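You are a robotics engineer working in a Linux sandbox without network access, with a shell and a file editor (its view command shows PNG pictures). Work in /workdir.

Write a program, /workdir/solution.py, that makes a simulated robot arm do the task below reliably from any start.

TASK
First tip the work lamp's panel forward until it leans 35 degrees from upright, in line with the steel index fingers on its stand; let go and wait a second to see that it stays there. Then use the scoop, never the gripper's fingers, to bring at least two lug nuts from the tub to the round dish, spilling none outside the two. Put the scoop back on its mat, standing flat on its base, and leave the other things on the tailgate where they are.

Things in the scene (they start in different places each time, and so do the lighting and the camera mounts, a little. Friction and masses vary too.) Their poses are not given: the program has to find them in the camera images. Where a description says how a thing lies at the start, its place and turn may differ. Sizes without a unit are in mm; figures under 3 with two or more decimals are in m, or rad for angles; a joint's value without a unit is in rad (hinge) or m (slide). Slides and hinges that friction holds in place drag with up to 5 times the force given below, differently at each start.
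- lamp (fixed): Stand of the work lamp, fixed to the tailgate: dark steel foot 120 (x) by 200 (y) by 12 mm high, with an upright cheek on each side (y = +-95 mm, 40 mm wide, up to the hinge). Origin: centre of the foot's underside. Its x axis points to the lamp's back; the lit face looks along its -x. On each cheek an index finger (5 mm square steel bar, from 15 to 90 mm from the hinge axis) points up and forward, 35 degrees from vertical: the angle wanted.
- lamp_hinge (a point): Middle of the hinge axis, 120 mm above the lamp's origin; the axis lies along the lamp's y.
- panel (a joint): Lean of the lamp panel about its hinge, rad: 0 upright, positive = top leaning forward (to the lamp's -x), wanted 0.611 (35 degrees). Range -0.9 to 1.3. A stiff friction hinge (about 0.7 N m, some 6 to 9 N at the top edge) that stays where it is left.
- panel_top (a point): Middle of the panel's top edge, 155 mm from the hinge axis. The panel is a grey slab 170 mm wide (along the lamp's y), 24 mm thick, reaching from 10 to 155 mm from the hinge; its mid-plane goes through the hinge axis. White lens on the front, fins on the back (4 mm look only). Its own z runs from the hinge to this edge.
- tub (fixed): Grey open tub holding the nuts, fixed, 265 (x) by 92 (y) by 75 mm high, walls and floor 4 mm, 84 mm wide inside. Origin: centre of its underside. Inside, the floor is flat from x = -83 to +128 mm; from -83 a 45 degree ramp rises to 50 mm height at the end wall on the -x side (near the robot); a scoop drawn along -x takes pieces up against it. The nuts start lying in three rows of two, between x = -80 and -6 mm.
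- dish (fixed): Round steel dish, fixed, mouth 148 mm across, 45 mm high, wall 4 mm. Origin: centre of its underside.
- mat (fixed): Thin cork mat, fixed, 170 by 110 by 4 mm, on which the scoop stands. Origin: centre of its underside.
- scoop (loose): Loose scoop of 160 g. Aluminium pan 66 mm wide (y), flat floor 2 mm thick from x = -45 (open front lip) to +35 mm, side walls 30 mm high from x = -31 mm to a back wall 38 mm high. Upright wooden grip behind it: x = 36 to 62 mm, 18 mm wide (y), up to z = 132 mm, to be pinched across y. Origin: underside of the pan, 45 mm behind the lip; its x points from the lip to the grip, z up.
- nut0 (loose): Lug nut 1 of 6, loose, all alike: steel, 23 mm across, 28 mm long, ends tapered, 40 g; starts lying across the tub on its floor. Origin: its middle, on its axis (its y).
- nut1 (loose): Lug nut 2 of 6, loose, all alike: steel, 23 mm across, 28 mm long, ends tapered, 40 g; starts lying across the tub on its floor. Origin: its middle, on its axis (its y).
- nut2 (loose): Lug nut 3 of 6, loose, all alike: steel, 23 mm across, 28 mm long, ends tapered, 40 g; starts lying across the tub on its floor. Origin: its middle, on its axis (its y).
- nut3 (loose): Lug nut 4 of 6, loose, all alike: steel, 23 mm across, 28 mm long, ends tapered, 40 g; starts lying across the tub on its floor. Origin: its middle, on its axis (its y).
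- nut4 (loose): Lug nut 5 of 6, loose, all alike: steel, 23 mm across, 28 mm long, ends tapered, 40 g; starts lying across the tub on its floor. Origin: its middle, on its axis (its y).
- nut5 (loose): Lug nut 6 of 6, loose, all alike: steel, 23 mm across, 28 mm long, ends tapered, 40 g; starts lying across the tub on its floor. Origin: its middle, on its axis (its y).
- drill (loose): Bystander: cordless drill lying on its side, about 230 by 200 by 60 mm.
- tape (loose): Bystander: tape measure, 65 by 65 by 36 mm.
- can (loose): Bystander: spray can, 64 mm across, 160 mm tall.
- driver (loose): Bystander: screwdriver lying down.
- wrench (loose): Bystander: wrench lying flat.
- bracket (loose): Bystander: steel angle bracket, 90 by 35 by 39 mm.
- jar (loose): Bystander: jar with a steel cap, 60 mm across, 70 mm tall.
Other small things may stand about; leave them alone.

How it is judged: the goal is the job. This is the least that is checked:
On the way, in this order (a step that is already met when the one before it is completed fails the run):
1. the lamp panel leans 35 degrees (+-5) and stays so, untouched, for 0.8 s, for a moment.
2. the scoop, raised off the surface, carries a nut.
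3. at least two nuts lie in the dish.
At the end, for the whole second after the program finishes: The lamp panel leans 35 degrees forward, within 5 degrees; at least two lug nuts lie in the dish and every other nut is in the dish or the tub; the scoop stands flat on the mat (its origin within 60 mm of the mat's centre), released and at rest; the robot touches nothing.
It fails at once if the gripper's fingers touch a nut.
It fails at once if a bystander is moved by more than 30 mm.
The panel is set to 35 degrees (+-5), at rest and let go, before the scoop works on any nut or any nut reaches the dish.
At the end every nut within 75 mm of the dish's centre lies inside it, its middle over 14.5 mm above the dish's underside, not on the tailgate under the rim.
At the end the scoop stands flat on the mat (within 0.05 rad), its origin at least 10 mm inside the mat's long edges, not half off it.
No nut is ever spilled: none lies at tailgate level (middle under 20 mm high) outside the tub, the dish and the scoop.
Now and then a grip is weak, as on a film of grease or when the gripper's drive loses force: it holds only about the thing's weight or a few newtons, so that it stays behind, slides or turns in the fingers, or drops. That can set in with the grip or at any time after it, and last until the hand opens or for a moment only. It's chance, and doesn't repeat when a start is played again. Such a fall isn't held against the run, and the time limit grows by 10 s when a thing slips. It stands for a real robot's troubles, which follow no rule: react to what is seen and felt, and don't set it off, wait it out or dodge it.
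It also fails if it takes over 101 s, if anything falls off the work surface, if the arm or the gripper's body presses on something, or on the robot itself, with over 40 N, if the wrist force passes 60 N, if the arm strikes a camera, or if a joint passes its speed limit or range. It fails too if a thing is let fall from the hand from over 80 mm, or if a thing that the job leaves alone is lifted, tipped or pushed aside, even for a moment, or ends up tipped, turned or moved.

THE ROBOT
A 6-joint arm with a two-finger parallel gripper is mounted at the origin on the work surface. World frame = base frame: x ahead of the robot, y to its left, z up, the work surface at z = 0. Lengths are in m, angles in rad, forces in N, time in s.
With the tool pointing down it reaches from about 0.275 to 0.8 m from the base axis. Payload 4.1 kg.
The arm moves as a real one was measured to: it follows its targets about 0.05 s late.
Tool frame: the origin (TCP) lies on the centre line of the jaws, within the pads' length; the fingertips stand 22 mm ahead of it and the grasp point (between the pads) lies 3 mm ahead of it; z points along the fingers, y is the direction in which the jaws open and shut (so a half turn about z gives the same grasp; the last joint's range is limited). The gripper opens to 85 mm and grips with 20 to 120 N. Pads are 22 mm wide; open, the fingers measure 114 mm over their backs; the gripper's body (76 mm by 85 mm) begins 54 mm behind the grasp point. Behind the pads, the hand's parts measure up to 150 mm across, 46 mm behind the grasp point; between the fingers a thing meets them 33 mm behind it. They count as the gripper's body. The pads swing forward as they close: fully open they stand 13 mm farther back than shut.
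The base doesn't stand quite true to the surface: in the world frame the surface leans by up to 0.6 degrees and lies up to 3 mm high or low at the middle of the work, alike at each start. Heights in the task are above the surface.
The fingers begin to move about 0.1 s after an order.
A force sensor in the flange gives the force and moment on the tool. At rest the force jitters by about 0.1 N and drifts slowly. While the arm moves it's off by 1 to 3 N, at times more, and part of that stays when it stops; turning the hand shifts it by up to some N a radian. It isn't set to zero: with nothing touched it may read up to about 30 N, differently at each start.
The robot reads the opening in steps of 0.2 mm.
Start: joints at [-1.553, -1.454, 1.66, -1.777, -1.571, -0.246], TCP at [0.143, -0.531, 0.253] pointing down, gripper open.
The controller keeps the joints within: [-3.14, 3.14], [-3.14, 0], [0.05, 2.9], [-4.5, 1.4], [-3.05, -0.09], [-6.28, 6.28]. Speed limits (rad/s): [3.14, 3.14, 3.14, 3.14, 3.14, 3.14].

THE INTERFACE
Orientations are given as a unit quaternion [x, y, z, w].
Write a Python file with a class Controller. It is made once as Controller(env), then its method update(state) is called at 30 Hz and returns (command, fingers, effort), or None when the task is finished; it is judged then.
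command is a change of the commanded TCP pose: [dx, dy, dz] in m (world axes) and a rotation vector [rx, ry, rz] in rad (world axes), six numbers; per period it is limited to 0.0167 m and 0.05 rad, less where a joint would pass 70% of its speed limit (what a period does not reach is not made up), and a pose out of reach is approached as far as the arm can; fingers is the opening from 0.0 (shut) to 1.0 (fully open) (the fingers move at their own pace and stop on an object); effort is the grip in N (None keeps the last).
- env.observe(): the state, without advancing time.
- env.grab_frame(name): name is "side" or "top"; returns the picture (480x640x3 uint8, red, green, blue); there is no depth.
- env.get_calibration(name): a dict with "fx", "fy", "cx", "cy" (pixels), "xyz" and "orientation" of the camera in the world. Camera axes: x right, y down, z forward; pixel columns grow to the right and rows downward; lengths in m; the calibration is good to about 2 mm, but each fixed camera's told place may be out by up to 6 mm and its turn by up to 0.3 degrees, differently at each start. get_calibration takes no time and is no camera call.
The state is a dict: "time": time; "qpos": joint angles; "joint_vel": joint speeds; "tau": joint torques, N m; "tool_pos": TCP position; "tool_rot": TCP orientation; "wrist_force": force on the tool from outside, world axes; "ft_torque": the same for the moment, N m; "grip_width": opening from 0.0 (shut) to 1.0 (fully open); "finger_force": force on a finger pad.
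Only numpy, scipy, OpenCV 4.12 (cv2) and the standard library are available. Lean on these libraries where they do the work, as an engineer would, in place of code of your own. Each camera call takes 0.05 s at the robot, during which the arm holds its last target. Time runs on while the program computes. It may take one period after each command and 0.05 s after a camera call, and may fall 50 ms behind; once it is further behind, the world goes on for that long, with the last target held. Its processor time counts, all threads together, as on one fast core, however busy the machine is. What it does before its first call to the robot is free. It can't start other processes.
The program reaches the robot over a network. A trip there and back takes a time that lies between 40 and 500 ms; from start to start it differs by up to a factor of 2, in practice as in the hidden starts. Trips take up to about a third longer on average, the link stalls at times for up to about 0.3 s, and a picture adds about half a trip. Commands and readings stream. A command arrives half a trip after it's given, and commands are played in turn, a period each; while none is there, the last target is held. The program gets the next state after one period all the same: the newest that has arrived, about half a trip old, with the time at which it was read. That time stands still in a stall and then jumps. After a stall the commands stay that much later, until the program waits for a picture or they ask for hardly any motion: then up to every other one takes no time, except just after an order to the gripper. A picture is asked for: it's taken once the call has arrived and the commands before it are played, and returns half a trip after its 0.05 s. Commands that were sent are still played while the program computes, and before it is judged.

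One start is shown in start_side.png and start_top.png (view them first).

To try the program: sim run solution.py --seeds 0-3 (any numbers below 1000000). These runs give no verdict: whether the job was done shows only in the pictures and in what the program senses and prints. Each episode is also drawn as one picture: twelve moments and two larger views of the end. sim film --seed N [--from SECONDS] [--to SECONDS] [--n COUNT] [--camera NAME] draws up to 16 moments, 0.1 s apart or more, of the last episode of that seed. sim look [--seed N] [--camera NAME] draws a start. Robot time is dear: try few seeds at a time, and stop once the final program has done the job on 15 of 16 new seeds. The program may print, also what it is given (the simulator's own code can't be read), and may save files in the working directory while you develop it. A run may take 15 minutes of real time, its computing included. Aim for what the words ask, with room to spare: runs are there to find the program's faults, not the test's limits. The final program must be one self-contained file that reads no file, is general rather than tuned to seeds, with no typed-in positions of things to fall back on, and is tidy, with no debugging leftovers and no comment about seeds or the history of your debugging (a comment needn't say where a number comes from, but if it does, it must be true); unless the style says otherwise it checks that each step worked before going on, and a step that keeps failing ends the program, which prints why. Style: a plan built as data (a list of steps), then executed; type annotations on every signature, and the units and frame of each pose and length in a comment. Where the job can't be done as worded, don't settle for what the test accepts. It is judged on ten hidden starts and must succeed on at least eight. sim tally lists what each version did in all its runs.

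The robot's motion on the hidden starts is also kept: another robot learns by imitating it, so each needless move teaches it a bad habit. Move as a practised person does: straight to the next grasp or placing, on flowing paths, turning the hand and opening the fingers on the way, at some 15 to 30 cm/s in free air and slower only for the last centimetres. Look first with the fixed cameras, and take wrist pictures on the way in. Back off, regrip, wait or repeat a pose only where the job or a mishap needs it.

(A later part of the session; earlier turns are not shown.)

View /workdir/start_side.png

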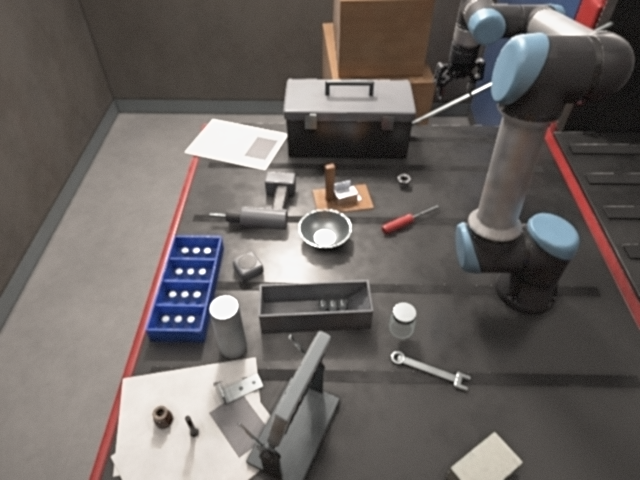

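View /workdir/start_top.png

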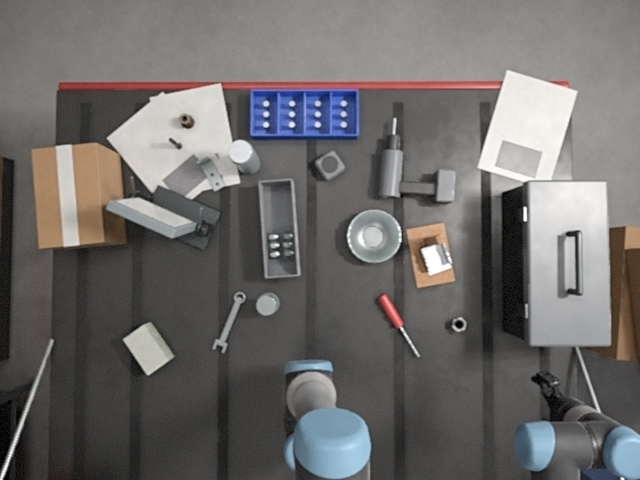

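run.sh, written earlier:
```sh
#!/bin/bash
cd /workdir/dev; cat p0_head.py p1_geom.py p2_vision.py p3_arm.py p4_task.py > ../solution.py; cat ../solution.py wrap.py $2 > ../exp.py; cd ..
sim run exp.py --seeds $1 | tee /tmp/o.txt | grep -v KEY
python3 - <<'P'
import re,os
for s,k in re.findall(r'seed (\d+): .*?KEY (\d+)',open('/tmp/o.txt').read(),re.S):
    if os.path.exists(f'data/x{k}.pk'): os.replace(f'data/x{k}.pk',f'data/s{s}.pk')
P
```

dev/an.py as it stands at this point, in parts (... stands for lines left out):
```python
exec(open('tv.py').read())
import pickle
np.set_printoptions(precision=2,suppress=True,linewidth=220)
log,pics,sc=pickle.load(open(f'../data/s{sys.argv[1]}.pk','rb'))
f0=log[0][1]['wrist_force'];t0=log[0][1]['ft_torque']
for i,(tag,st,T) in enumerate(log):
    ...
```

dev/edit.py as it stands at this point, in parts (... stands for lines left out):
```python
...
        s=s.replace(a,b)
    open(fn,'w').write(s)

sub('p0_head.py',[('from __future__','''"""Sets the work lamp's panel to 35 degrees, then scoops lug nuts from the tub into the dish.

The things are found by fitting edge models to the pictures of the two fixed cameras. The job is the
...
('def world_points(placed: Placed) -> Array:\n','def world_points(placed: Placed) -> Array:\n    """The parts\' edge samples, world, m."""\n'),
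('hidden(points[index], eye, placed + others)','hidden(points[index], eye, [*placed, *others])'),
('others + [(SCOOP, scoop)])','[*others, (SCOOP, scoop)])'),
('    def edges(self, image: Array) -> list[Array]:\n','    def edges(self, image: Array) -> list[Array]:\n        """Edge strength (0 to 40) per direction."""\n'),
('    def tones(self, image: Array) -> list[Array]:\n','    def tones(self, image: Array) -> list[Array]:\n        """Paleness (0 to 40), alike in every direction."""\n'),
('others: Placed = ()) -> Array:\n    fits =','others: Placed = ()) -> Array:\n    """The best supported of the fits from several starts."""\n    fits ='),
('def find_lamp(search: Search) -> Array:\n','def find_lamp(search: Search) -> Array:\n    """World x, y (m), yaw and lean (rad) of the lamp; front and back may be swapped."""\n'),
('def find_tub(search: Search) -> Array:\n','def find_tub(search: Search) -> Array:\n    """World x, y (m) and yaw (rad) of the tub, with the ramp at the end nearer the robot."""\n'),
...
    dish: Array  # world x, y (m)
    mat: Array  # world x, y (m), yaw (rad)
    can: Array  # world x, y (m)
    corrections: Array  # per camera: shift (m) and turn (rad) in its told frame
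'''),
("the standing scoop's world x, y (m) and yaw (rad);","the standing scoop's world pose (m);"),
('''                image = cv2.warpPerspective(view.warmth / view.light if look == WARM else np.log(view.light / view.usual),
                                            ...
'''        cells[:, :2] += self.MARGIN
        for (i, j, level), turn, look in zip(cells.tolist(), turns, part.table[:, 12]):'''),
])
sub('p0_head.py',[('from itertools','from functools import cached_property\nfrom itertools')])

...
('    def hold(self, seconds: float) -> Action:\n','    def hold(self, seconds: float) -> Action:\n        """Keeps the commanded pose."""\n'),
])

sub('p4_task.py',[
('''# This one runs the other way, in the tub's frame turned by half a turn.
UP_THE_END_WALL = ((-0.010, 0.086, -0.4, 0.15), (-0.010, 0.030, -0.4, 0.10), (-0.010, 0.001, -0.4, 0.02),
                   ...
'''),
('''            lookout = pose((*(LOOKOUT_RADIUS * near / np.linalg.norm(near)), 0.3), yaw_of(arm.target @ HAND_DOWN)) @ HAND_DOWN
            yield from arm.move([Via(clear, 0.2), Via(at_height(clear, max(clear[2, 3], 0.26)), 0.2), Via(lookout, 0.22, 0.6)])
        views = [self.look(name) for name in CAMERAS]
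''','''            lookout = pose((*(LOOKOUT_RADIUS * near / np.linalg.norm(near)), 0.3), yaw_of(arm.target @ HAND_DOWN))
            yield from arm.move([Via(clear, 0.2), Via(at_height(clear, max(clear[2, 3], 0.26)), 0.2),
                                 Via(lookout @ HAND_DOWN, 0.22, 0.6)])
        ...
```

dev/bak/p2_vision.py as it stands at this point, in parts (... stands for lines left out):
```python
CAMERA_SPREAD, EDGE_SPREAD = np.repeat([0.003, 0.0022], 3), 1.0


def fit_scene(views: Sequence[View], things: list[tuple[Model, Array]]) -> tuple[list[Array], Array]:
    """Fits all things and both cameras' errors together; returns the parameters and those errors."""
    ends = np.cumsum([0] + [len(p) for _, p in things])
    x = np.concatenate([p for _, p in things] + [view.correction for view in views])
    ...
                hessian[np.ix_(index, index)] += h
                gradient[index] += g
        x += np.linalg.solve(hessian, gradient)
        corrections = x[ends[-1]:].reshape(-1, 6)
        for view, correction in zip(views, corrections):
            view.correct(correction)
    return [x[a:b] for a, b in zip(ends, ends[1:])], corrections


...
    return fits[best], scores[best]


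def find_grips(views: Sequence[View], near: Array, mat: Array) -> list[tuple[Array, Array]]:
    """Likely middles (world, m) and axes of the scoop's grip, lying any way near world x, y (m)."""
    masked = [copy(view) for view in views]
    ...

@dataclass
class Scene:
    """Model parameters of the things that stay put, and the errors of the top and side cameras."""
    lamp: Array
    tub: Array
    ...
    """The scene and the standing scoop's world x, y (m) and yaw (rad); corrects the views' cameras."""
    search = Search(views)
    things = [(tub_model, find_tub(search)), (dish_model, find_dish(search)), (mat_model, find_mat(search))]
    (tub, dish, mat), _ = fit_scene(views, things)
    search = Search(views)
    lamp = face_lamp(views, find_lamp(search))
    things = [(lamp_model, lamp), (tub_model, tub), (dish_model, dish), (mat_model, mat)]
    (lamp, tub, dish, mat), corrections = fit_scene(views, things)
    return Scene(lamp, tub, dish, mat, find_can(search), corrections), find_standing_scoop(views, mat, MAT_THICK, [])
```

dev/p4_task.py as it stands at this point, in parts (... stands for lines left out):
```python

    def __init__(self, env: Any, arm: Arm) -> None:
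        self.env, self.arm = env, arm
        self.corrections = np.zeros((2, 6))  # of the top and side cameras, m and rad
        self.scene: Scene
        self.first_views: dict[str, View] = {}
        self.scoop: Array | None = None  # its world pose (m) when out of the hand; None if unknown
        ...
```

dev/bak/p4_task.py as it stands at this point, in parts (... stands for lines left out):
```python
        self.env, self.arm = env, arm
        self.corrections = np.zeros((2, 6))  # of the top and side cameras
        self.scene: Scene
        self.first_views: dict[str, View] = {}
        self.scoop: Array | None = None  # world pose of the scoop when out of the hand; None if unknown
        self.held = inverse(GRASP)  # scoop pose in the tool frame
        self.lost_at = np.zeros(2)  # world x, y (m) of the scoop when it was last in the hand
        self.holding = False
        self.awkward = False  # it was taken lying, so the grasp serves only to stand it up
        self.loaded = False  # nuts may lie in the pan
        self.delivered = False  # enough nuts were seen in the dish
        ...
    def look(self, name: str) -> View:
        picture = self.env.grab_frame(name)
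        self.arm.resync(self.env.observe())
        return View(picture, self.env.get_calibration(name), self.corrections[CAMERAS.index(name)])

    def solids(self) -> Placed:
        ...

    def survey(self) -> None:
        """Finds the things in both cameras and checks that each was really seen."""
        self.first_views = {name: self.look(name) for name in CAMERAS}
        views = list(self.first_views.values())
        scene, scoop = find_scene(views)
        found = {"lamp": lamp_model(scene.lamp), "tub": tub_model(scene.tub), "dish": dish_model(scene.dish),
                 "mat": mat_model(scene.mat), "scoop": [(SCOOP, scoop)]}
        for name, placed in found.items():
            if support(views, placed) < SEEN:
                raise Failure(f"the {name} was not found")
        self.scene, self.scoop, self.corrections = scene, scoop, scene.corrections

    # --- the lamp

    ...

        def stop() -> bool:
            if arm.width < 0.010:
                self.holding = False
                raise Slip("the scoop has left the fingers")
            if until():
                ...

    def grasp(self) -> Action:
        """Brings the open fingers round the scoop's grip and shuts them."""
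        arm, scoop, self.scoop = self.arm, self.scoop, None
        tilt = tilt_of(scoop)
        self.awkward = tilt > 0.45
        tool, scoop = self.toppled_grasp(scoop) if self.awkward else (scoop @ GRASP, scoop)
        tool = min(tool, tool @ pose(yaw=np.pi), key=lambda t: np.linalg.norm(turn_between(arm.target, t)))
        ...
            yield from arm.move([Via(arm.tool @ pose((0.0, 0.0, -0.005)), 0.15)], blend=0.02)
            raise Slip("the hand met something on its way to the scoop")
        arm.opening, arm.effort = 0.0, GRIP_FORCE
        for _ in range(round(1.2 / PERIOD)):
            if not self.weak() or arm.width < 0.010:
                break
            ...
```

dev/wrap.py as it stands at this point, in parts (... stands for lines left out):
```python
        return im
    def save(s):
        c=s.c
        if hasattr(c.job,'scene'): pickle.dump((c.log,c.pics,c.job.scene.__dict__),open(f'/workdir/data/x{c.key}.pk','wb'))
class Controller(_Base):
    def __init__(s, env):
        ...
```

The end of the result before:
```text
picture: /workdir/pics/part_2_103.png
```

View /workdir/pics/part_2_103.png

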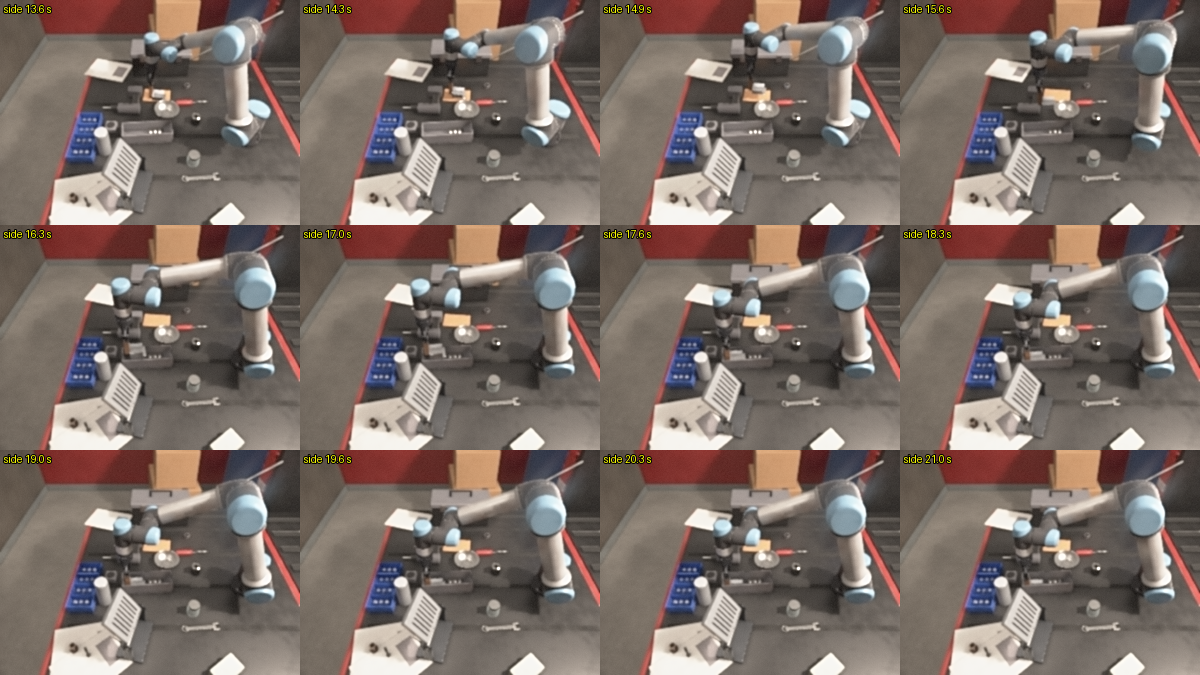

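```bash
cd /workdir; dev/run.sh 103; cat dev/pv.py; ls data | head -80
```

```text
seed 103: ran (63.77 s, 4.83 s of it while the program computed)
  peaks (forces smoothed over 0.04 s; joint_speed as a share of its limit): {'wrist_N': 15.15, 'joint_speed': 0.31}
  printed:
    the panel leans 32.5 degrees
      . find_slip [ 3.4 -7.6  1.3] 0.72
      . find_slip [ 3.2 -9.7  1. ] 0.71
    16.5 s, go to the tub: the scoop has moved in the fingers
      . find_slip [ 3.6 -9.1 -0.8] 0.62
      . find_slip [  2.9 -12.3   1.1] 0.61
    25.9 s, scoop up nuts: the scoop has moved in the fingers
      . find_slip [-2.9  1.1 -0.4] 0.65
      . find_slip [  5.6 -12.3   1.6] 0.61
    34.6 s, scoop up nuts: the scoop has moved in the fingers
      . find_slip [26.1 10.9 11.7] 0.57
    40.1 s, pick up the scoop: the scoop has left the fingers
      . find_slip [ 2.2 -7.4  2.1] 0.55
      . pan_texture 0.064
      . find_slip [ 0.7 -7.7  1. ] 0.58
    about 4.3 nuts lie in the dish
      . find_slip [ 0.7 -8.5  2. ] 0.73
seed 103 drawn, picture: /workdir/pics/film_54_103.png
1 run
exec(open('tv.py').read())
import pickle
rows=[]
for s in sys.argv[1:]:
    log,pics,sc=pickle.load(open(f'../data/s{s}.pk','rb')); o=[]
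    for tag,n,im,c,T,st,held in pics[3:]:
        v=View(im,c,sc['corrections'][int(n=='side')])
        if n=='top':
            u=v.project(np.r_[(sc['dish']+sc['tub'][:2])/2,0]).astype(int); r=80;S=2
        else: u=np.clip(v.project(apply(T@held,[0,0,.0])).astype(int),54,(570,410)); r=53;S=3
        a=cv2.resize(im[...,::-1][u[1]-r:u[1]+r,u[0]-r:u[0]+r],(320,320),interpolation=cv2.INTER_CUBIC)
        cv2.putText(a,f"{s} {st['time']:.1f}",(2,14),0,.5,(0,255,255)); o.append(a)
    o+=[np.zeros((320,320,3),np.uint8)]*(-len(o)%6)
    rows+=[np.hstack(o[i:i+6]) for i in range(0,len(o),6)]
cv2.imwrite('/tmp/a.png',np.vstack(rows))
0.json
0_side.png
0_top.png
1.json
10.json
10_side.png
10_top.png
11.json
11_side.png
11_top.png
12.json
12_side.png
12_top.png
13.json
13_side.png
13_top.png
14.json
14_side.png
14_top.png
15.json
15_side.png
15_top.png
16.json
16_side.png
16_top.png
17.json
17_side.png
17_top.png
18.json
18_side.png
18_top.png
19.json
19_side.png
19_top.png
1_side.png
1_top.png
2.json
20.json
20_side.png
20_top.png
21.json
21_side.png
21_top.png
22.json
22_side.png
22_top.png
23.json
23_side.png
23_top.png
2_side.png
2_top.png
3.json
3_side.png
3_top.png
4.json
4_side.png
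4_top.png
5.json
5_side.png
5_top.png
6.json
6_side.png
6_top.png
7.json
7_side.png
7_top.png
8.json
8_side.png
8_top.png
9.json
9_side.png
9_top.png
fall0.pk
fall10.pk
fall11.pk
fall12.pk
fall13.pk
fall15.pk
s0.pk
s1.pk
```

```bash
cd /workdir/dev; cat tv.py; cat > t8.py <<'E'
exec(open('tv.py').read())
import pickle
np.set_printoptions(precision=2,suppress=True,linewidth=220)
log,pics,sc=pickle.load(open(f'../data/s{sys.argv[1]}.pk','rb')); o=[]
print(sc['corrections']*np.repeat([1e3,57.3],3))
for tag,n,im,c,T,st,held in pics[4:]:
    if n!='side': continue
    v=View(im,c,sc['corrections'][1]); S=T@held
    tool=rigid(st['tool_pos'],Rotation.from_quat(st['tool_rot']).as_matrix())
    u=np.clip(v.project(apply(S,[0,0,.05])).astype(int),54,(570,410)); r=45;k=5
    a=cv2.resize(im[...,::-1][u[1]-r:u[1]+r,u[0]-r:u[0]+r],None,fx=k,fy=k,interpolation=cv2.INTER_CUBIC)
    others=[*lamp_model(sc['lamp']),*tub_model(sc['tub']),(FINGERS,T)]
    P=world_points([(SCOOP,S)]); m=match(v,[(SCOOP,S)],3,others)
    for p in v.project(P[m.index]): cv2.circle(a,tuple(((p-u+r+.5)*k).astype(int)),1,(0,255,0),-1)
    for p in v.project(apply(T,[(x,y,.022) for x in(-.011,.011) for y in (-.009,.016,.009,-.016)])): cv2.circle(a,tuple(((p-u+r+.5)*k).astype(int)),2,(0,0,255),-1)
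    sl,e=find_slip(v,S,others)
    print(tag,'%.1f'%st['time'],sl*(1e3,1e3,57.3),'%.2f e0 %.2f'%(e,scoop_evidence([v],S,others)),(tool[:3,3]-T[:3,3])*1e3,T[:3,3]*1e3)
    cv2.putText(a,f"{st['time']:.1f}",(2,14),0,.5,(0,255,255)); o.append(a)
o+=[o[0]*0]*(-len(o)%4)
cv2.imwrite('/tmp/a.png',np.vstack([np.hstack(o[i:i+4]) for i in range(0,len(o),4)]))
E
python3 t8.py 103; python3 an.py 103 12.5 41 8
```

View /tmp/a.png

```text
import sys,json,time
exec(''.join(open(f'/workdir/dev/{f}').read() for f in ('p0_head.py','p1_geom.py','p2_vision.py')))
def load(s):
    d=json.load(open(f'/workdir/data/{s}.json'))
    ims=[cv2.imread(f'/workdir/data/{s}_{n}.png') for n in ('top','side')]
    return ims,[View(im[...,::-1],d[n],np.zeros(6)) for im,n in zip(ims,('top','side'))]
def draw(im,v,placeds,S=3,box=None):
    im=cv2.resize(im,None,fx=S,fy=S,interpolation=cv2.INTER_CUBIC)
    for pl in placeds:
        m=match(v,pl,2,[x for q in placeds if q is not pl for x in q])
        for p,s,ms in zip(v.project(world_points(pl)[m.index]),m.strength,m.miss):
            cv2.circle(im,tuple(np.round((p+.5)*S-.5).astype(int)),1,(0,255,0) if s>.4 and abs(ms)<1 else (0,0,255),-1)
    if box is not None: im=im[box[1]*S:box[3]*S,box[0]*S:box[2]*S]
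    return im
[[ 0.75  0.91 -4.37 -0.04  0.01 -0.03]
 [-1.13  0.98 -0.04 -0.09 -0.06  0.07]]
check_grip 14.0 [ 3.43 -7.64  1.34] 0.72 e0 0.54 [-0.07  0.07 -0.19] [ 512.22 -319.57  143.99]
check_over_tub 16.5 [ 3.2  -9.74  0.95] 0.71 e0 0.43 [-0.08  0.04 -0.25] [633.1   23.26 202.68]
find_scoop 20.3 [  3.33 -11.02   0.29] 0.62 e0 0.32 [ 0.01 -0.01 -0.01] [631.97  22.57 126.96]
check_load 25.9 [  2.89 -12.29   1.11] 0.61 e0 0.39 [-0.03  0.02 -0.24] [565.1   17.74 208.66]
find_scoop 29.9 [-31.49  -9.19 -17.91] 0.63 e0 0.18 [-0.01  0.01 -0.01] [587.71  18.71 127.82]
check_load 34.6 [  5.59 -12.26   1.58] 0.61 e0 0.35 [-0.03  0.03 -0.21] [565.1   17.74 208.66]
find_scoop 38.6 [-4.9   6.28 -4.41] 0.54 e0 0.48 [-0.02 -0.04 -0.05] [585.97  18.3  130.18]
find_scoop 43.3 [ 5.15 -1.23  0.72] 0.18 e0 0.15 [ 0.01 -0.    0.  ] [309.92   7.21 300.  ]
check_load 52.2 [ 2.16 -7.37  2.11] 0.55 e0 0.43 [-0.03  0.02 -0.21] [565.14  14.75 208.4 ]
check_dish 57.2 [ 0.69 -7.67  1.04] 0.58 e0 0.49 [-0.07  0.05 -0.21] [ 534.44 -150.18  209.77]
to_mat 59.1 [ 0.74 -8.49  1.98] 0.73 e0 0.49 [-0.07  0.06 -0.22] [ 516.74 -324.98  169.04]
check_finish 62.1 [  0.81 -54.34   1.77] 0.56 e0 0.26 [-0.  0.  0.] [ 516.59 -324.46  189.78]
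pick_up 12.68 [ 512. -320.  119.] [-0.9  2.8  0. ] [ 0.04 -0.2  -0.01] 50.1 0.0
pick_up 12.93 [ 512. -320.  119.] [-1.2  2.1  0.1] [-0.15 -0.23  0.01] 25.5 0.3
pick_up 13.18 [ 512. -320.  119.] [-1.3  2.7  2.8] [-0.   -0.04 -0.02] 17.3 76.6
pick_up 13.47 [ 512. -319.  125.] [-0.4  2.7 -2.8] [ 0.02 -0.24  0.01] 17.3 76.7
go_to_tu 14.12 [ 512. -319.  144.] [-1.4  2.5 -2.2] [ 0.03 -0.22 -0.01] 17.3 76.7
go_to_tu 14.42 [ 512. -319.  145.] [-0.8  2.6 -2.7] [ 0.01 -0.23  0.  ] 17.3 76.7
go_to_tu 14.69 [ 512. -318.  168.] [-0.1  2.5 -3. ] [-0.04 -0.21 -0.01] 17.3 76.7
go_to_tu 14.95 [ 523. -289.  207.] [-0.1  0.7 -1.7] [-0.16 -0.17 -0.01] 17.3 76.7
go_to_tu 15.20 [ 547. -222.  210.] [-2.3  2.4 -2. ] [ 0.03 -0.23 -0.  ] 17.3 76.7
go_to_tu 15.49 [ 576. -139.  210.] [-1.7  2.8 -1. ] [ 0.04 -0.25  0.01] 17.3 76.8
go_to_tu 15.75 [602. -65. 209.] [-1.2  1.8 -2.5] [ 0.04 -0.27 -0.  ] 17.3 76.8
go_to_tu 16.02 [626.   3. 207.] [-0.8  3.2 -2.3] [ 0.26 -0.32 -0.  ] 17.3 76.8
let_go 16.68 [633.  23. 202.] [-1.9  2.5 -1.9] [ 0.06 -0.27  0.  ] 17.3 76.8
let_go 16.96 [633.  23. 200.] [-2.3  2.9 -1.2] [ 0.07 -0.28  0.  ] 17.3 76.8
let_go 17.23 [632.  22. 169.] [-1.7  2.3 -1.6] [-0.21 -0.29  0.01] 17.3 76.9
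let_go 17.48 [632.  22. 151.] [-1.8  2.  -1.9] [-0.36 -0.3   0.02] 17.3 76.9
let_go 17.73 [632.  22. 147.] [-1.4  2.  -1.2] [-0.36 -0.32  0.03] 17.3 76.9
let_go 18.02 [632.  22. 143.] [-1.5  1.7 -1.4] [-0.4  -0.33  0.04] 17.3 76.9
let_go 18.15 [632.  22. 142.] [-1.7  1.6 -1.7] [-0.41 -0.32  0.03] 17.3 77.0
let_go 18.56 [632.  22. 139.] [-1.3  1.2 -1.2] [-0.41 -0.31  0.02] 17.3 76.9
let_go 18.82 [632.  22. 135.] [-2.   1.4 -1.1] [-0.46 -0.32  0.03] 17.3 76.9
let_go 19.08 [632.  22. 131.] [-1.7  1.8 -1.4] [-0.49 -0.33  0.03] 17.3 77.0
let_go 19.35 [632.  22. 128.] [-1.6  1.5 -1.5] [-0.53 -0.33  0.03] 17.3 77.0
find_sco 19.60 [632.  22. 127.] [-1.7  1.2 -1.6] [-0.53 -0.31  0.03] 17.3 77.0
pick_up 20.40 [632.  23. 127.] [-1.6  3.2 -0.4] [ 0.08 -0.27  0.01] 50.1 0.0
pick_up 20.66 [632.  23. 127.] [-1.9  3.6  0. ] [ 0.07 -0.26  0.01] 50.1 0.0
pick_up 20.93 [635.  23. 122.] [-1.8  3.1 -0.3] [ 0.07 -0.25 -0.  ] 50.1 0.0
pick_up 21.20 [637.  23. 117.] [-1.7  3.   0. ] [ 0.08 -0.27  0.01] 50.1 0.0
pick_up 21.47 [638.  23. 117.] [-1.7  2.7  0. ] [ 0.07 -0.26  0.01] 40.4 0.0
scoop_nu 21.74 [638.  23. 117.] [-1.6  0.3  1.5] [-0.8  -0.28  0.06] 17.1 77.8
scoop_nu 22.01 [637.  22. 117.] [0.3 0.  0.7] [-0.87 -0.65  0.02] 17.1 77.8
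scoop_nu 22.27 [624.  21. 117.] [-1.3  0.2 -0.8] [-0.91 -0.58  0.03] 17.1 77.6
scoop_nu 22.52 [606.  20. 117.] [ 0.3  0.  -1.9] [-0.9  -0.77  0.05] 17.1 77.6
scoop_nu 22.80 [587.  18. 117.] [ 0.2  0.4 -2.9] [-0.88 -0.91  0.08] 17.1 77.7
scoop_nu 23.06 [569.  17. 117.] [-0.2  0.9 -3.3] [-0.89 -0.86  0.07] 17.1 77.7
scoop_nu 23.32 [551.  16. 118.] [ 1.  -0.2 -3.6] [-1.07 -1.43  0.37] 17.1 78.1
scoop_nu 23.61 [547.  15. 118.] [-0.1  0.7 -4.5] [-0.79 -1.    0.15] 17.1 77.7
scoop_nu 23.88 [547.  15. 119.] [-0.7  0.3 -4.6] [-0.76 -1.14  0.12] 17.1 77.7
scoop_nu 24.14 [546.  15. 120.] [ 0.2  0.4 -4.8] [-0.73 -1.24  0.16] 17.1 77.7
scoop_nu 24.41 [546.  15. 120.] [ 0.1  0.3 -5.2] [-0.7  -1.56  0.17] 17.1 77.7
scoop_nu 24.68 [548.  15. 121.] [-0.8  0.6 -5.3] [-0.74 -1.35  0.25] 17.1 77.7
scoop_nu 24.94 [554.  16. 129.] [-0.1  0.6 -6.1] [-0.73 -1.73  0.29] 17.1 77.8
scoop_nu 25.18 [561.  17. 152.] [-1.1  0.8 -5.5] [-0.7  -1.41  0.3 ] 17.1 82.9
scoop_nu 25.45 [564.  17. 186.] [-1.9  2.6 -3.8] [ 0.16 -1.08 -0.03] 16.9 86.6
let_go 26.14 [565.  18. 208.] [-1.5  3.  -4.8] [ 0.17 -1.09 -0.01] 16.9 86.6
let_go 26.41 [568.  18. 208.] [-2.1  3.1 -4.2] [ 0.13 -1.03 -0.02] 16.9 86.6
let_go 26.68 [586.  19. 202.] [-1.3  4.4 -3.1] [ 0.18 -1.14 -0.03] 16.9 86.6
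let_go 26.95 [588.  19. 168.] [-1.3  3.  -4.1] [-0.05 -1.08  0.05] 16.9 86.5
let_go 27.20 [588.  19. 151.] [-1.6  1.4 -3.8] [-0.31 -1.09  0.15] 16.9 86.5
let_go 27.48 [588.  19. 148.] [-1.8  1.8 -3.5] [-0.33 -1.09  0.16] 16.9 86.5
let_go 27.75 [588.  19. 144.] [-1.8  1.  -3.6] [-0.39 -1.07  0.18] 16.9 86.5
let_go 27.98 [588.  19. 141.] [-1.4  1.5 -3.4] [-0.41 -1.08  0.19] 16.9 86.5
let_go 28.27 [588.  18. 137.] [-1.5  1.1 -3.2] [-0.46 -1.09  0.2 ] 16.9 86.5
let_go 28.54 [588.  18. 133.] [-0.8  0.8 -3.6] [-0.47 -1.09  0.22] 16.9 86.5
let_go 28.81 [588.  18. 129.] [-1.6  1.1 -2.9] [-0.54 -1.09  0.23] 16.9 86.5
let_go 29.07 [588.  18. 128.] [-1.8  1.  -1.2] [-0.53 -0.66  0.23] 16.9 86.6
find_sco 29.34 [588.  19. 128.] [-1.7  3.  -0.1] [ 0.12 -0.64 -0.02] 41.4 0.0
pick_up 30.01 [588.  19. 128.] [-1.8  3.2 -0.4] [ 0.11 -0.64 -0.03] 50.1 0.0
pick_up 30.29 [588.  19. 128.] [-1.7  3.  -0.4] [ 0.12 -0.65 -0.02] 50.1 0.0
pick_up 30.56 [581.  18. 125.] [-0.6  2.9 -0.3] [ 0.13 -0.63 -0.01] 50.1 0.0
pick_up 30.82 [563.  17. 120.] [-1.8  3.3 -0.3] [ 0.09 -0.32  0.01] 50.1 0.0
pick_up 31.08 [553.  16. 117.] [-1.9  3.2  0.3] [ 0.06 -0.24  0.01] 50.1 0.0
pick_up 31.36 [553.  16. 117.] [-1.   3.5 -0.2] [ 0.08 -0.28  0.02] 40.4 0.0
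scoop_nu 31.63 [553.  16. 117.] [-1.8  0.6  2.7] [-0.69 -0.15  0.06] 17.1 77.3
scoop_nu 31.89 [553.  16. 117.] [ 0.3  0.6 -0.4] [-0.72 -0.79  0.03] 17.1 77.3
scoop_nu 32.17 [548.  15. 118.] [-1.   0.8 -4. ] [-0.73 -0.69  0.05] 17.1 77.6
scoop_nu 32.41 [547.  15. 119.] [-0.7  0.8 -3.9] [-0.68 -0.8   0.08] 17.1 77.6
scoop_nu 32.69 [547.  15. 119.] [-0.7  0.4 -4.4] [-0.66 -0.91  0.11] 17.1 77.6
scoop_nu 32.96 [546.  15. 120.] [-0.9  0.9 -4.4] [-0.64 -1.01  0.14] 17.1 77.6
scoop_nu 33.23 [546.  15. 120.] [-1.4  1.1 -4.3] [-0.63 -1.09  0.19] 17.1 77.7
scoop_nu 33.49 [551.  16. 123.] [-1.1  1.1 -4.9] [-0.62 -1.17  0.24] 17.1 77.8
scoop_nu 33.77 [558.  16. 142.] [-1.7  0.1 -4.2] [-0.66 -1.12  0.26] 17.1 78.2
scoop_nu 34.02 [564.  17. 171.] [-1.   0.7 -4.3] [-0.58 -1.13  0.23] 17.1 79.6
let_go 34.72 [565.  18. 208.] [-1.7  3.2 -3.4] [ 0.15 -1.01 -0.02] 17.1 79.8
let_go 34.98 [565.  18. 208.] [-1.8  3.1 -3.7] [ 0.15 -0.95 -0.03] 17.1 79.8
let_go 35.25 [579.  18. 207.] [-1.4  3.5 -3.3] [ 0.17 -1.01 -0.03] 17.1 79.8
let_go 35.52 [586.  19. 181.] [-1.9  2.9 -4. ] [ 0.16 -1.   -0.02] 17.1 79.8
let_go 35.78 [586.  18. 154.] [-1.5  2.  -3.8] [-0.23 -1.04  0.11] 17.1 79.7
let_go 36.04 [586.  18. 149.] [-1.3  2.  -3.3] [-0.24 -1.01  0.13] 17.1 79.7
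let_go 36.30 [586.  18. 146.] [-1.8  1.9 -2.9] [-0.29 -1.    0.13] 17.1 79.7
let_go 36.58 [586.  18. 142.] [-2.2  1.6 -3.7] [-0.33 -1.01  0.15] 17.1 79.7
let_go 36.84 [586.  18. 138.] [-2.1  1.5 -3.3] [-0.35 -1.    0.16] 17.1 79.7
let_go 37.06 [586.  18. 135.] [-1.6  1.1 -3.1] [-0.39 -1.02  0.18] 17.1 79.8
let_go 37.38 [586.  18. 131.] [-1.3  1.9 -1.8] [-0.39 -0.94  0.17] 17.1 79.9
let_go 37.64 [586.  18. 130.] [-1.1  1.  14.3] [-0.65  0.93  0.25] 17.1 82.1
let_go 37.92 [586.  18. 130.] [-1.5  2.1  2. ] [-0.24 -0.5   0.11] 17.1 80.5
find_sco 38.18 [586.  18. 130.] [-1.7  3.  -0.8] [ 0.05 -0.68  0.01] 49.8 0.2
pick_up 38.87 [586.  18. 130.] [-1.6  2.7 -0.7] [ 0.05 -0.68  0.  ] 50.1 0.2
pick_up 39.12 [586.  18. 130.] [-1.3  2.6 -0.6] [ 0.01 -0.69  0.02] 50.1 0.3
pick_up 39.41 [583.  18. 128.] [-1.7  2.6  0.3] [-0.09 -0.59  0.05] 50.1 0.4
pick_up 39.66 [582.  18. 128.] [-1.5  2.6 -0.7] [-0.   -0.53  0.03] 50.1 0.3
pick_up 39.93 [582.  18. 127.] [-1.3  3.2 -0.5] [ 0.11 -0.54 -0.  ] 35.7 0.0
find_sco 40.20 [582.  18. 127.] [-0.9  3.3 -0.6] [ 0.11 -0.53  0.01] 0.0 0.0
find_sco 40.46 [582.  19. 128.] [-1.   2.8 -0.9] [ 0.11 -0.53 -0.01] 8.4 0.0
find_sco 40.73 [586.  19. 149.] [-1.3  3.1 -1.8] [ 0.11 -0.53 -0.02] 48.8 0.0
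find_sco 40.99 [593.  20. 198.] [-1.6  3.6 -0.2] [ 0.12 -0.54 -0.02] 50.1 0.0
```

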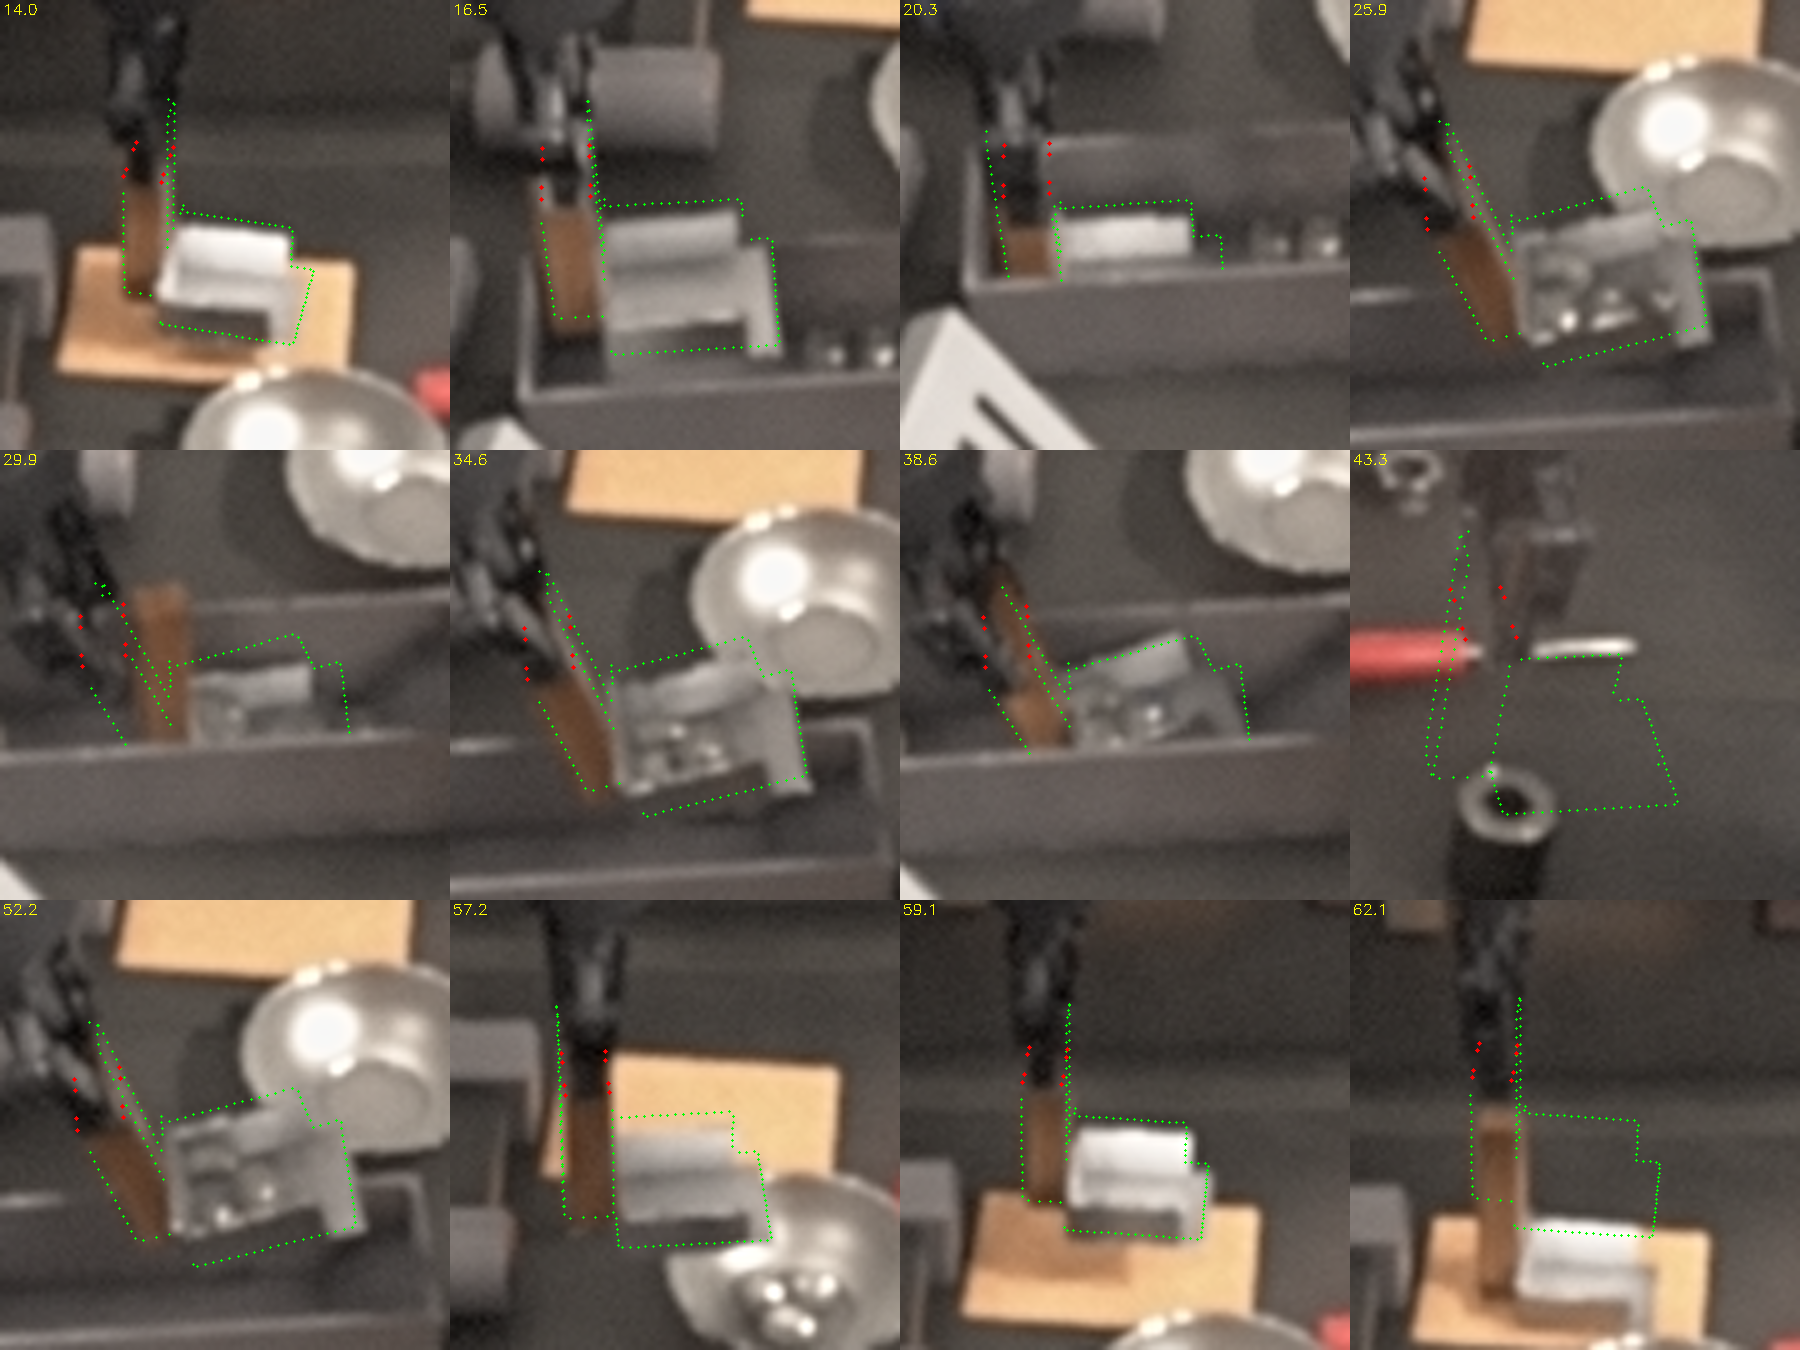

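```bash
cd /workdir/dev; cat > t9.py <<'E'
exec(open('tv.py').read())
import pickle,glob
np.set_printoptions(precision=1,suppress=True,linewidth=220)
def side_shift(v,S,others):
    def model(p): return [(SCOOP,S@pose((p[0],p[1],0)))]
    p=best_fit([v],model,[np.array([0,y]) for y in (-.008,0,.008)],others)
    return p,support([v],model(p),others,1.5)
for f in sorted(glob.glob('../data/s*.pk'),key=lambda f:int(f[9:-3])):
    log,pics,sc=pickle.load(open(f,'rb')); out=[]
    vs=[View(p[2],p[3],c) for p,c in zip(pics[:2],sc['corrections'])]
    S0=find_standing_scoop(vs,sc['mat'],MAT_THICK,[])
    p0,e0=side_shift(vs[1],S0,[])
    for tag,n,im,c,T,st,held in pics[4:7]:
        if n!='side' or tag=='find_scoop': break
        v=View(im,c,sc['corrections'][1]); S=T@held
        others=[*lamp_model(sc['lamp']),*tub_model(sc['tub']),(FINGERS,T)]
        p,e=side_shift(v,S,others); sl,_=find_slip(v,S,others)
        out.append(f'{tag[6:12]} {p*1e3} {e:.2f} z{sl[1]*1e3:.1f}')
    print(f[8:-3],f'yaw {np.degrees(yaw_of(S0)):.0f}',p0*1e3,'|',' | '.join(out))
E
python3 t9.py; python3 an.py 103 12.3 13.3 1
```

```text
s0 yaw 10 [-0.6 -5.8] | 
s1 yaw -3 [-0.7  0.9] | over_t [-1.2  4.1] 0.71 z-3.3
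s3 yaw -9 [-2.1 -1.7] | grip [-2.3 -2.7] 0.74 z0.4 | over_t [-1.   1.4] 0.61 z-2.8
s4 yaw 16 [-0.9  0.7] | seat [-1.1  3. ] 0.71 z-2.9 | seat [0.3 4.7] 0.64 z-5.4 | seat [ 0.1 -2. ] 0.65 z1.7
s5 yaw -8 [-1.2  0. ] | seat [-1.5  0.3] 0.80 z0.8 | seat [-0.9 -1.5] 0.68 z1.4 | seat [-0.6 -0.7] 0.66 z0.2
s6 yaw 161 [0.5 0.1] | seat [0.7 0.8] 0.67 z-0.4 | seat [-0.3  1.7] 0.73 z-2.4 | seat [ 0.6 -0.3] 0.64 z0.5
s7 yaw -4 [-0.1  0.6] | grip [-1.3 -0.3] 0.72 z-0.5 | over_t [-0.8 -0. ] 0.72 z-0.0 | load [-2.6  9. ] 0.55 z-3.5
s8 yaw 4 [-1.3 -2.3] | grip [-0.5 -6.6] 0.73 z2.0
s9 yaw -2 [-0.3  0.6] | grip [-1.3  0.4] 0.77 z0.3 | over_t [-1.9  1.7] 0.75 z-2.5 | load [-0.1  2.6] 0.71 z-3.8
s10 yaw -14 [-1.   1.1] | over_t [0.6 2.5] 0.66 z-1.4 | load [1.2 2.8] 0.64 z-2.0
s11 yaw 13 [ 0.1 -1.5] | over_t [-0.7 -1.1] 0.68 z0.3
s12 yaw 11 [0.1 1.6] | 
s13 yaw -4 [-0.5 -3. ] | over_t [-1.1  1.8] 0.73 z-3.4 | load [-1.1  1.3] 0.65 z-2.9 | dish [-1.8  2.4] 0.68 z-0.4
s14 yaw -4 [-0.4 -0.6] | over_t [-2.1  1.4] 0.75 z-2.6
s15 yaw -6 [ 0.5 -0. ] | 
s16 yaw 8 [ 0.  -0.2] | 
s17 yaw -6 [-0.7 -1. ] | grip [-0.5  0.8] 0.68 z1.0 | over_t [-0.7  1.3] 0.70 z-0.5 | load [ 0.2 11.7] 0.29 z-4.2
s103 yaw -12 [-0.4 -0.8] | grip [0.3 7. ] 0.67 z-7.6 | over_t [1.3 7.4] 0.72 z-9.7
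pick_up 12.30 [ 512. -319.  128.] [-1.4  3.  -0.4] [ 0.02 -0.2  -0.  ] 50.1 0.0
pick_up 12.34 [ 512. -319.  126.] [-1.4  2.4 -0.1] [ 0.02 -0.21 -0.  ] 50.1 0.0
pick_up 12.38 [ 512. -319.  124.] [-0.9  3.   0.3] [ 0.02 -0.21  0.  ] 50.1 0.0
pick_up 12.40 [ 512. -320.  123.] [-0.8  3.  -0.2] [ 0.03 -0.22  0.  ] 50.1 0.0
pick_up 12.44 [ 512. -320.  121.] [-0.4  3.   0.1] [ 0.02 -0.22  0.01] 50.1 0.0
pick_up 12.47 [ 512. -320.  120.] [-0.8  2.9  0. ] [ 0.03 -0.22  0.01] 50.1 0.0
pick_up 12.50 [ 512. -320.  120.] [-1.2  3.2 -0.1] [ 0.03 -0.22  0.01] 50.1 0.0
pick_up 12.53 [ 512. -320.  119.] [-0.8  3.1 -0.2] [ 0.03 -0.2   0.01] 50.1 0.0
pick_up 12.57 [ 512. -320.  119.] [-1.3  2.8 -0.2] [ 0.03 -0.2   0.01] 50.1 0.0
pick_up 12.60 [ 512. -320.  119.] [-1.   2.8 -0.2] [ 0.03 -0.21 -0.  ] 50.1 0.0
pick_up 12.64 [ 512. -320.  119.] [-1.1  2.5 -0.1] [ 0.03 -0.21 -0.  ] 50.1 0.0
pick_up 12.68 [ 512. -320.  119.] [-0.9  2.8  0. ] [ 0.04 -0.2  -0.01] 50.1 0.0
pick_up 12.71 [ 512. -320.  119.] [-1.2  2.7  0.2] [ 0.04 -0.21 -0.  ] 50.1 0.0
pick_up 12.73 [ 512. -320.  119.] [-1.3  2.7 -0.1] [ 0.03 -0.21 -0.01] 50.1 0.0
pick_up 12.77 [ 512. -320.  119.] [-1.1  2.6 -0.3] [ 0.03 -0.21 -0.01] 49.6 0.0
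pick_up 12.81 [ 512. -320.  119.] [-1.1  2.6 -0.1] [ 0.04 -0.21 -0.  ] 44.1 0.0
pick_up 12.84 [ 512. -320.  119.] [-0.4  1.6  0.6] [-0.19 -0.32 -0.  ] 39.4 0.2
pick_up 12.88 [ 512. -320.  119.] [-1.2  1.3  0.8] [-0.3  -0.23  0.02] 34.4 0.5
pick_up 12.90 [ 512. -320.  119.] [-0.8  1.6  0.7] [-0.24 -0.28  0.01] 30.5 0.4
pick_up 12.93 [ 512. -320.  119.] [-1.2  2.1  0.1] [-0.15 -0.23  0.01] 25.5 0.3
pick_up 12.97 [ 512. -320.  119.] [-0.8  1.7  0.3] [-0.22 -0.25  0.01] 20.6 0.4
pick_up 13.00 [ 512. -320.  119.] [-0.7  2.5  2.9] [ 0.03 -0.07 -0.04] 17.3 76.6
pick_up 13.04 [ 512. -320.  119.] [-1.4  2.9  2.7] [ 0.   -0.04 -0.02] 17.3 76.6
pick_up 13.07 [ 512. -320.  119.] [-1.6  3.   2.5] [-0.   -0.04 -0.01] 17.3 76.6
pick_up 13.09 [ 512. -320.  119.] [-1.3  2.8  2.6] [ 0.   -0.04 -0.02] 17.3 76.6
pick_up 13.12 [ 512. -320.  119.] [-1.7  2.8  2.9] [-0.   -0.04 -0.01] 17.3 76.6
pick_up 13.17 [ 512. -320.  119.] [-1.5  2.8  2.8] [-0.01 -0.04 -0.02] 17.3 76.6
pick_up 13.18 [ 512. -320.  119.] [-1.3  2.7  2.8] [-0.   -0.04 -0.02] 17.3 76.6
pick_up 13.24 [ 512. -320.  119.] [-1.4  2.9  1.9] [-0.03 -0.06 -0.02] 17.3 76.5
pick_up 13.28 [ 512. -320.  119.] [-1.4  2.5  1.1] [-0.1  -0.1  -0.02] 17.3 76.6
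pick_up 13.29 [ 512. -320.  119.] [-1.4  2.7  0.2] [-0.12 -0.14 -0.01] 17.3 76.6
```

```bash
cd /workdir/dev; cat > edit2.py <<'E'
exec(open('edit.py').read().split("sub('p0_head.py'")[0])
sub('p2_vision.py',[
('''def find_grips(''','''def sideways_offset(view: View, scoop: Array, others: Placed) -> float:
    """How far (m) along its own y the standing scoop appears from a world pose."""
    def model(shift: Array) -> Placed:
        return [(SCOOP, scoop @ pose((*shift, 0.0)))]

    return float(best_fit([view], model, [np.array([0.0, y]) for y in (-0.008, 0.0, 0.008)], others)[1])


def find_grips('''),
('''    corrections: Array  # per camera: shift (m) and turn (rad) in its told frame
''',''),
('"""Model parameters of the things that stay put, and the errors of the top and side cameras."""','"""Model parameters of the things that stay put."""'),
('''    (tub, dish, mat), _ = fit_scene(views, things)''','''    tub, dish, mat = fit_scene(views, things)'''),
('''    (lamp, tub, dish, mat), corrections = fit_scene(views, things)''','''    lamp, tub, dish, mat = fit_scene(views, things)'''),
('find_can(search), corrections), find_standing','find_can(search)), find_standing'),
('''-> tuple[list[Array], Array]:
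    """Fits all things and both cameras' errors together; returns the parameters and those errors."""''',
'''-> list[Array]:
    """Fits all things and both cameras' errors together; corrects the views and returns the things' parameters."""'''),
('''        corrections = x[ends[-1]:].reshape(-1, 6)
        for view, correction in zip(views, corrections):''','''        for view, correction in zip(views, x[ends[-1]:].reshape(-1, 6)):'''),
('zip(ends, ends[1:])], corrections','zip(ends, ends[1:])]'),
])
sub('p4_task.py',[
("        self.corrections = np.zeros((2, 6))  # of the top and side cameras, m and rad\n",""),
("self.first_views: dict[str, View] = {}\n","self.first_views: dict[str, View] = {}  # of the untouched scene; they keep the cameras' corrections\n"),
("        self.holding = False\n        self.awkward","        self.handled = False  # the scoop no longer stands as in the first views\n        self.holding = False\n        self.awkward"),
("        return View(picture, self.env.get_calibration(name), self.corrections[CAMERAS.index(name)])",
 "        correction = self.first_views[name].correction if self.first_views else np.zeros(6)\n        return View(picture, self.env.get_calibration(name), correction)"),
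('''        self.first_views = {name: self.look(name) for name in CAMERAS}
        views = list(self.first_views.values())
''','''        views = [self.look(name) for name in CAMERAS]
'''),
('''        self.scene, self.scoop, self.corrections = scene, scoop, scene.corrections
''','''        self.scene, self.scoop, self.first_views = scene, scoop, dict(zip(CAMERAS, views))

    def align(self, scoop: Array) -> None:
        """Takes out the sideways error that both cameras share, once the fingers have shut at this world pose.

        The fingers centre the grip, so they move the scoop by just as much as it was misplaced.
        """
        view = self.look("side")
        if not 0.010 < self.arm.width < 0.020:
            return
        error = sideways_offset(view, scoop, self.solids()) - sideways_offset(self.first_views["side"], scoop, [])
        shift = -np.clip(error, -0.012, 0.012) * scoop[:3, 1]  # world, m
        for parameters in vars(self.scene).values():
            parameters[:2] += shift[:2]
        for first in self.first_views.values():
            first.correct(first.correction + np.r_[shift @ first.told[:3, :3], np.zeros(3)])
'''),
('''        arm, scoop, self.scoop = self.arm, self.scoop, None
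        tilt''','''        arm, scoop, self.scoop = self.arm, self.scoop, None
        first_time, self.handled = not self.handled, True
        tilt'''),
('''        for _ in range(round(1.2 / PERIOD)):''','''        yield from arm.hold(0.4)
        if first_time:
            self.align(scoop)
        for _ in range(round(0.8 / PERIOD)):'''),
])
E
python3 edit2.py
sed -i "s/c.job.scene.__dict__)/dict(c.job.scene.__dict__,corrections=np.array([v.correction for v in c.job.first_views.values()])))/" wrap.py
echo "_spy('sideways_offset',lambda r:round(r*1e3,1))" >> wrap.py
cp ../data/s103.pk ../data/old103.pk; cd ..; dev/run.sh 103,8
```

```text
seed 103: ran (33.9 s, 1.82 s of it while the program computed)
  peaks (forces smoothed over 0.04 s; joint_speed as a share of its limit): {'wrist_N': 10.72, 'joint_speed': 0.28}
  printed:
    the panel leans 33.8 degrees
      . sideways_offset 4.8
      . sideways_offset -0.8
      . find_slip [ 2.2 -2.5  1.1] 0.71
      . find_slip [ 2.1 -3.7  1.3] 0.72
      . find_slip [ 1.7 -4.7  0.4] 0.55
      . pan_texture 0.065
      . find_slip [ 4.1 -5.1  1. ] 0.61
    about 4.9 nuts lie in the dish
      . find_slip [ 2.5 -4.9  1. ] 0.80
seed 8: ran (38.29 s, 1.99 s of it while the program computed)
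  peaks (forces smoothed over 0.04 s; joint_speed as a share of its limit): {'wrist_N': 10.56, 'joint_speed': 0.4}
  printed:
    the panel leans 35.8 degrees
      . sideways_offset -2.7
      . sideways_offset -2.3
    13.8 s, pick up the scoop: the grip has gone weak
      . find_slip [ 3.4 -0.   2.8] 0.68
      . find_slip [2.6 1.7 2.6] 0.72
      . find_slip [0.8 3.5 2.1] 0.73
      . find_slip [-1.1  1.2  1.1] 0.59
      . pan_texture 0.104
      . find_slip [0. 2. 2.] 0.64
    about 4.6 nuts lie in the dish
      . find_slip [-2.2  4.3  0.4] 0.83
seed 8 drawn, picture: /workdir/pics/film_56_8.png
seed 103 drawn, picture: /workdir/pics/film_56_103.png
2 run
```

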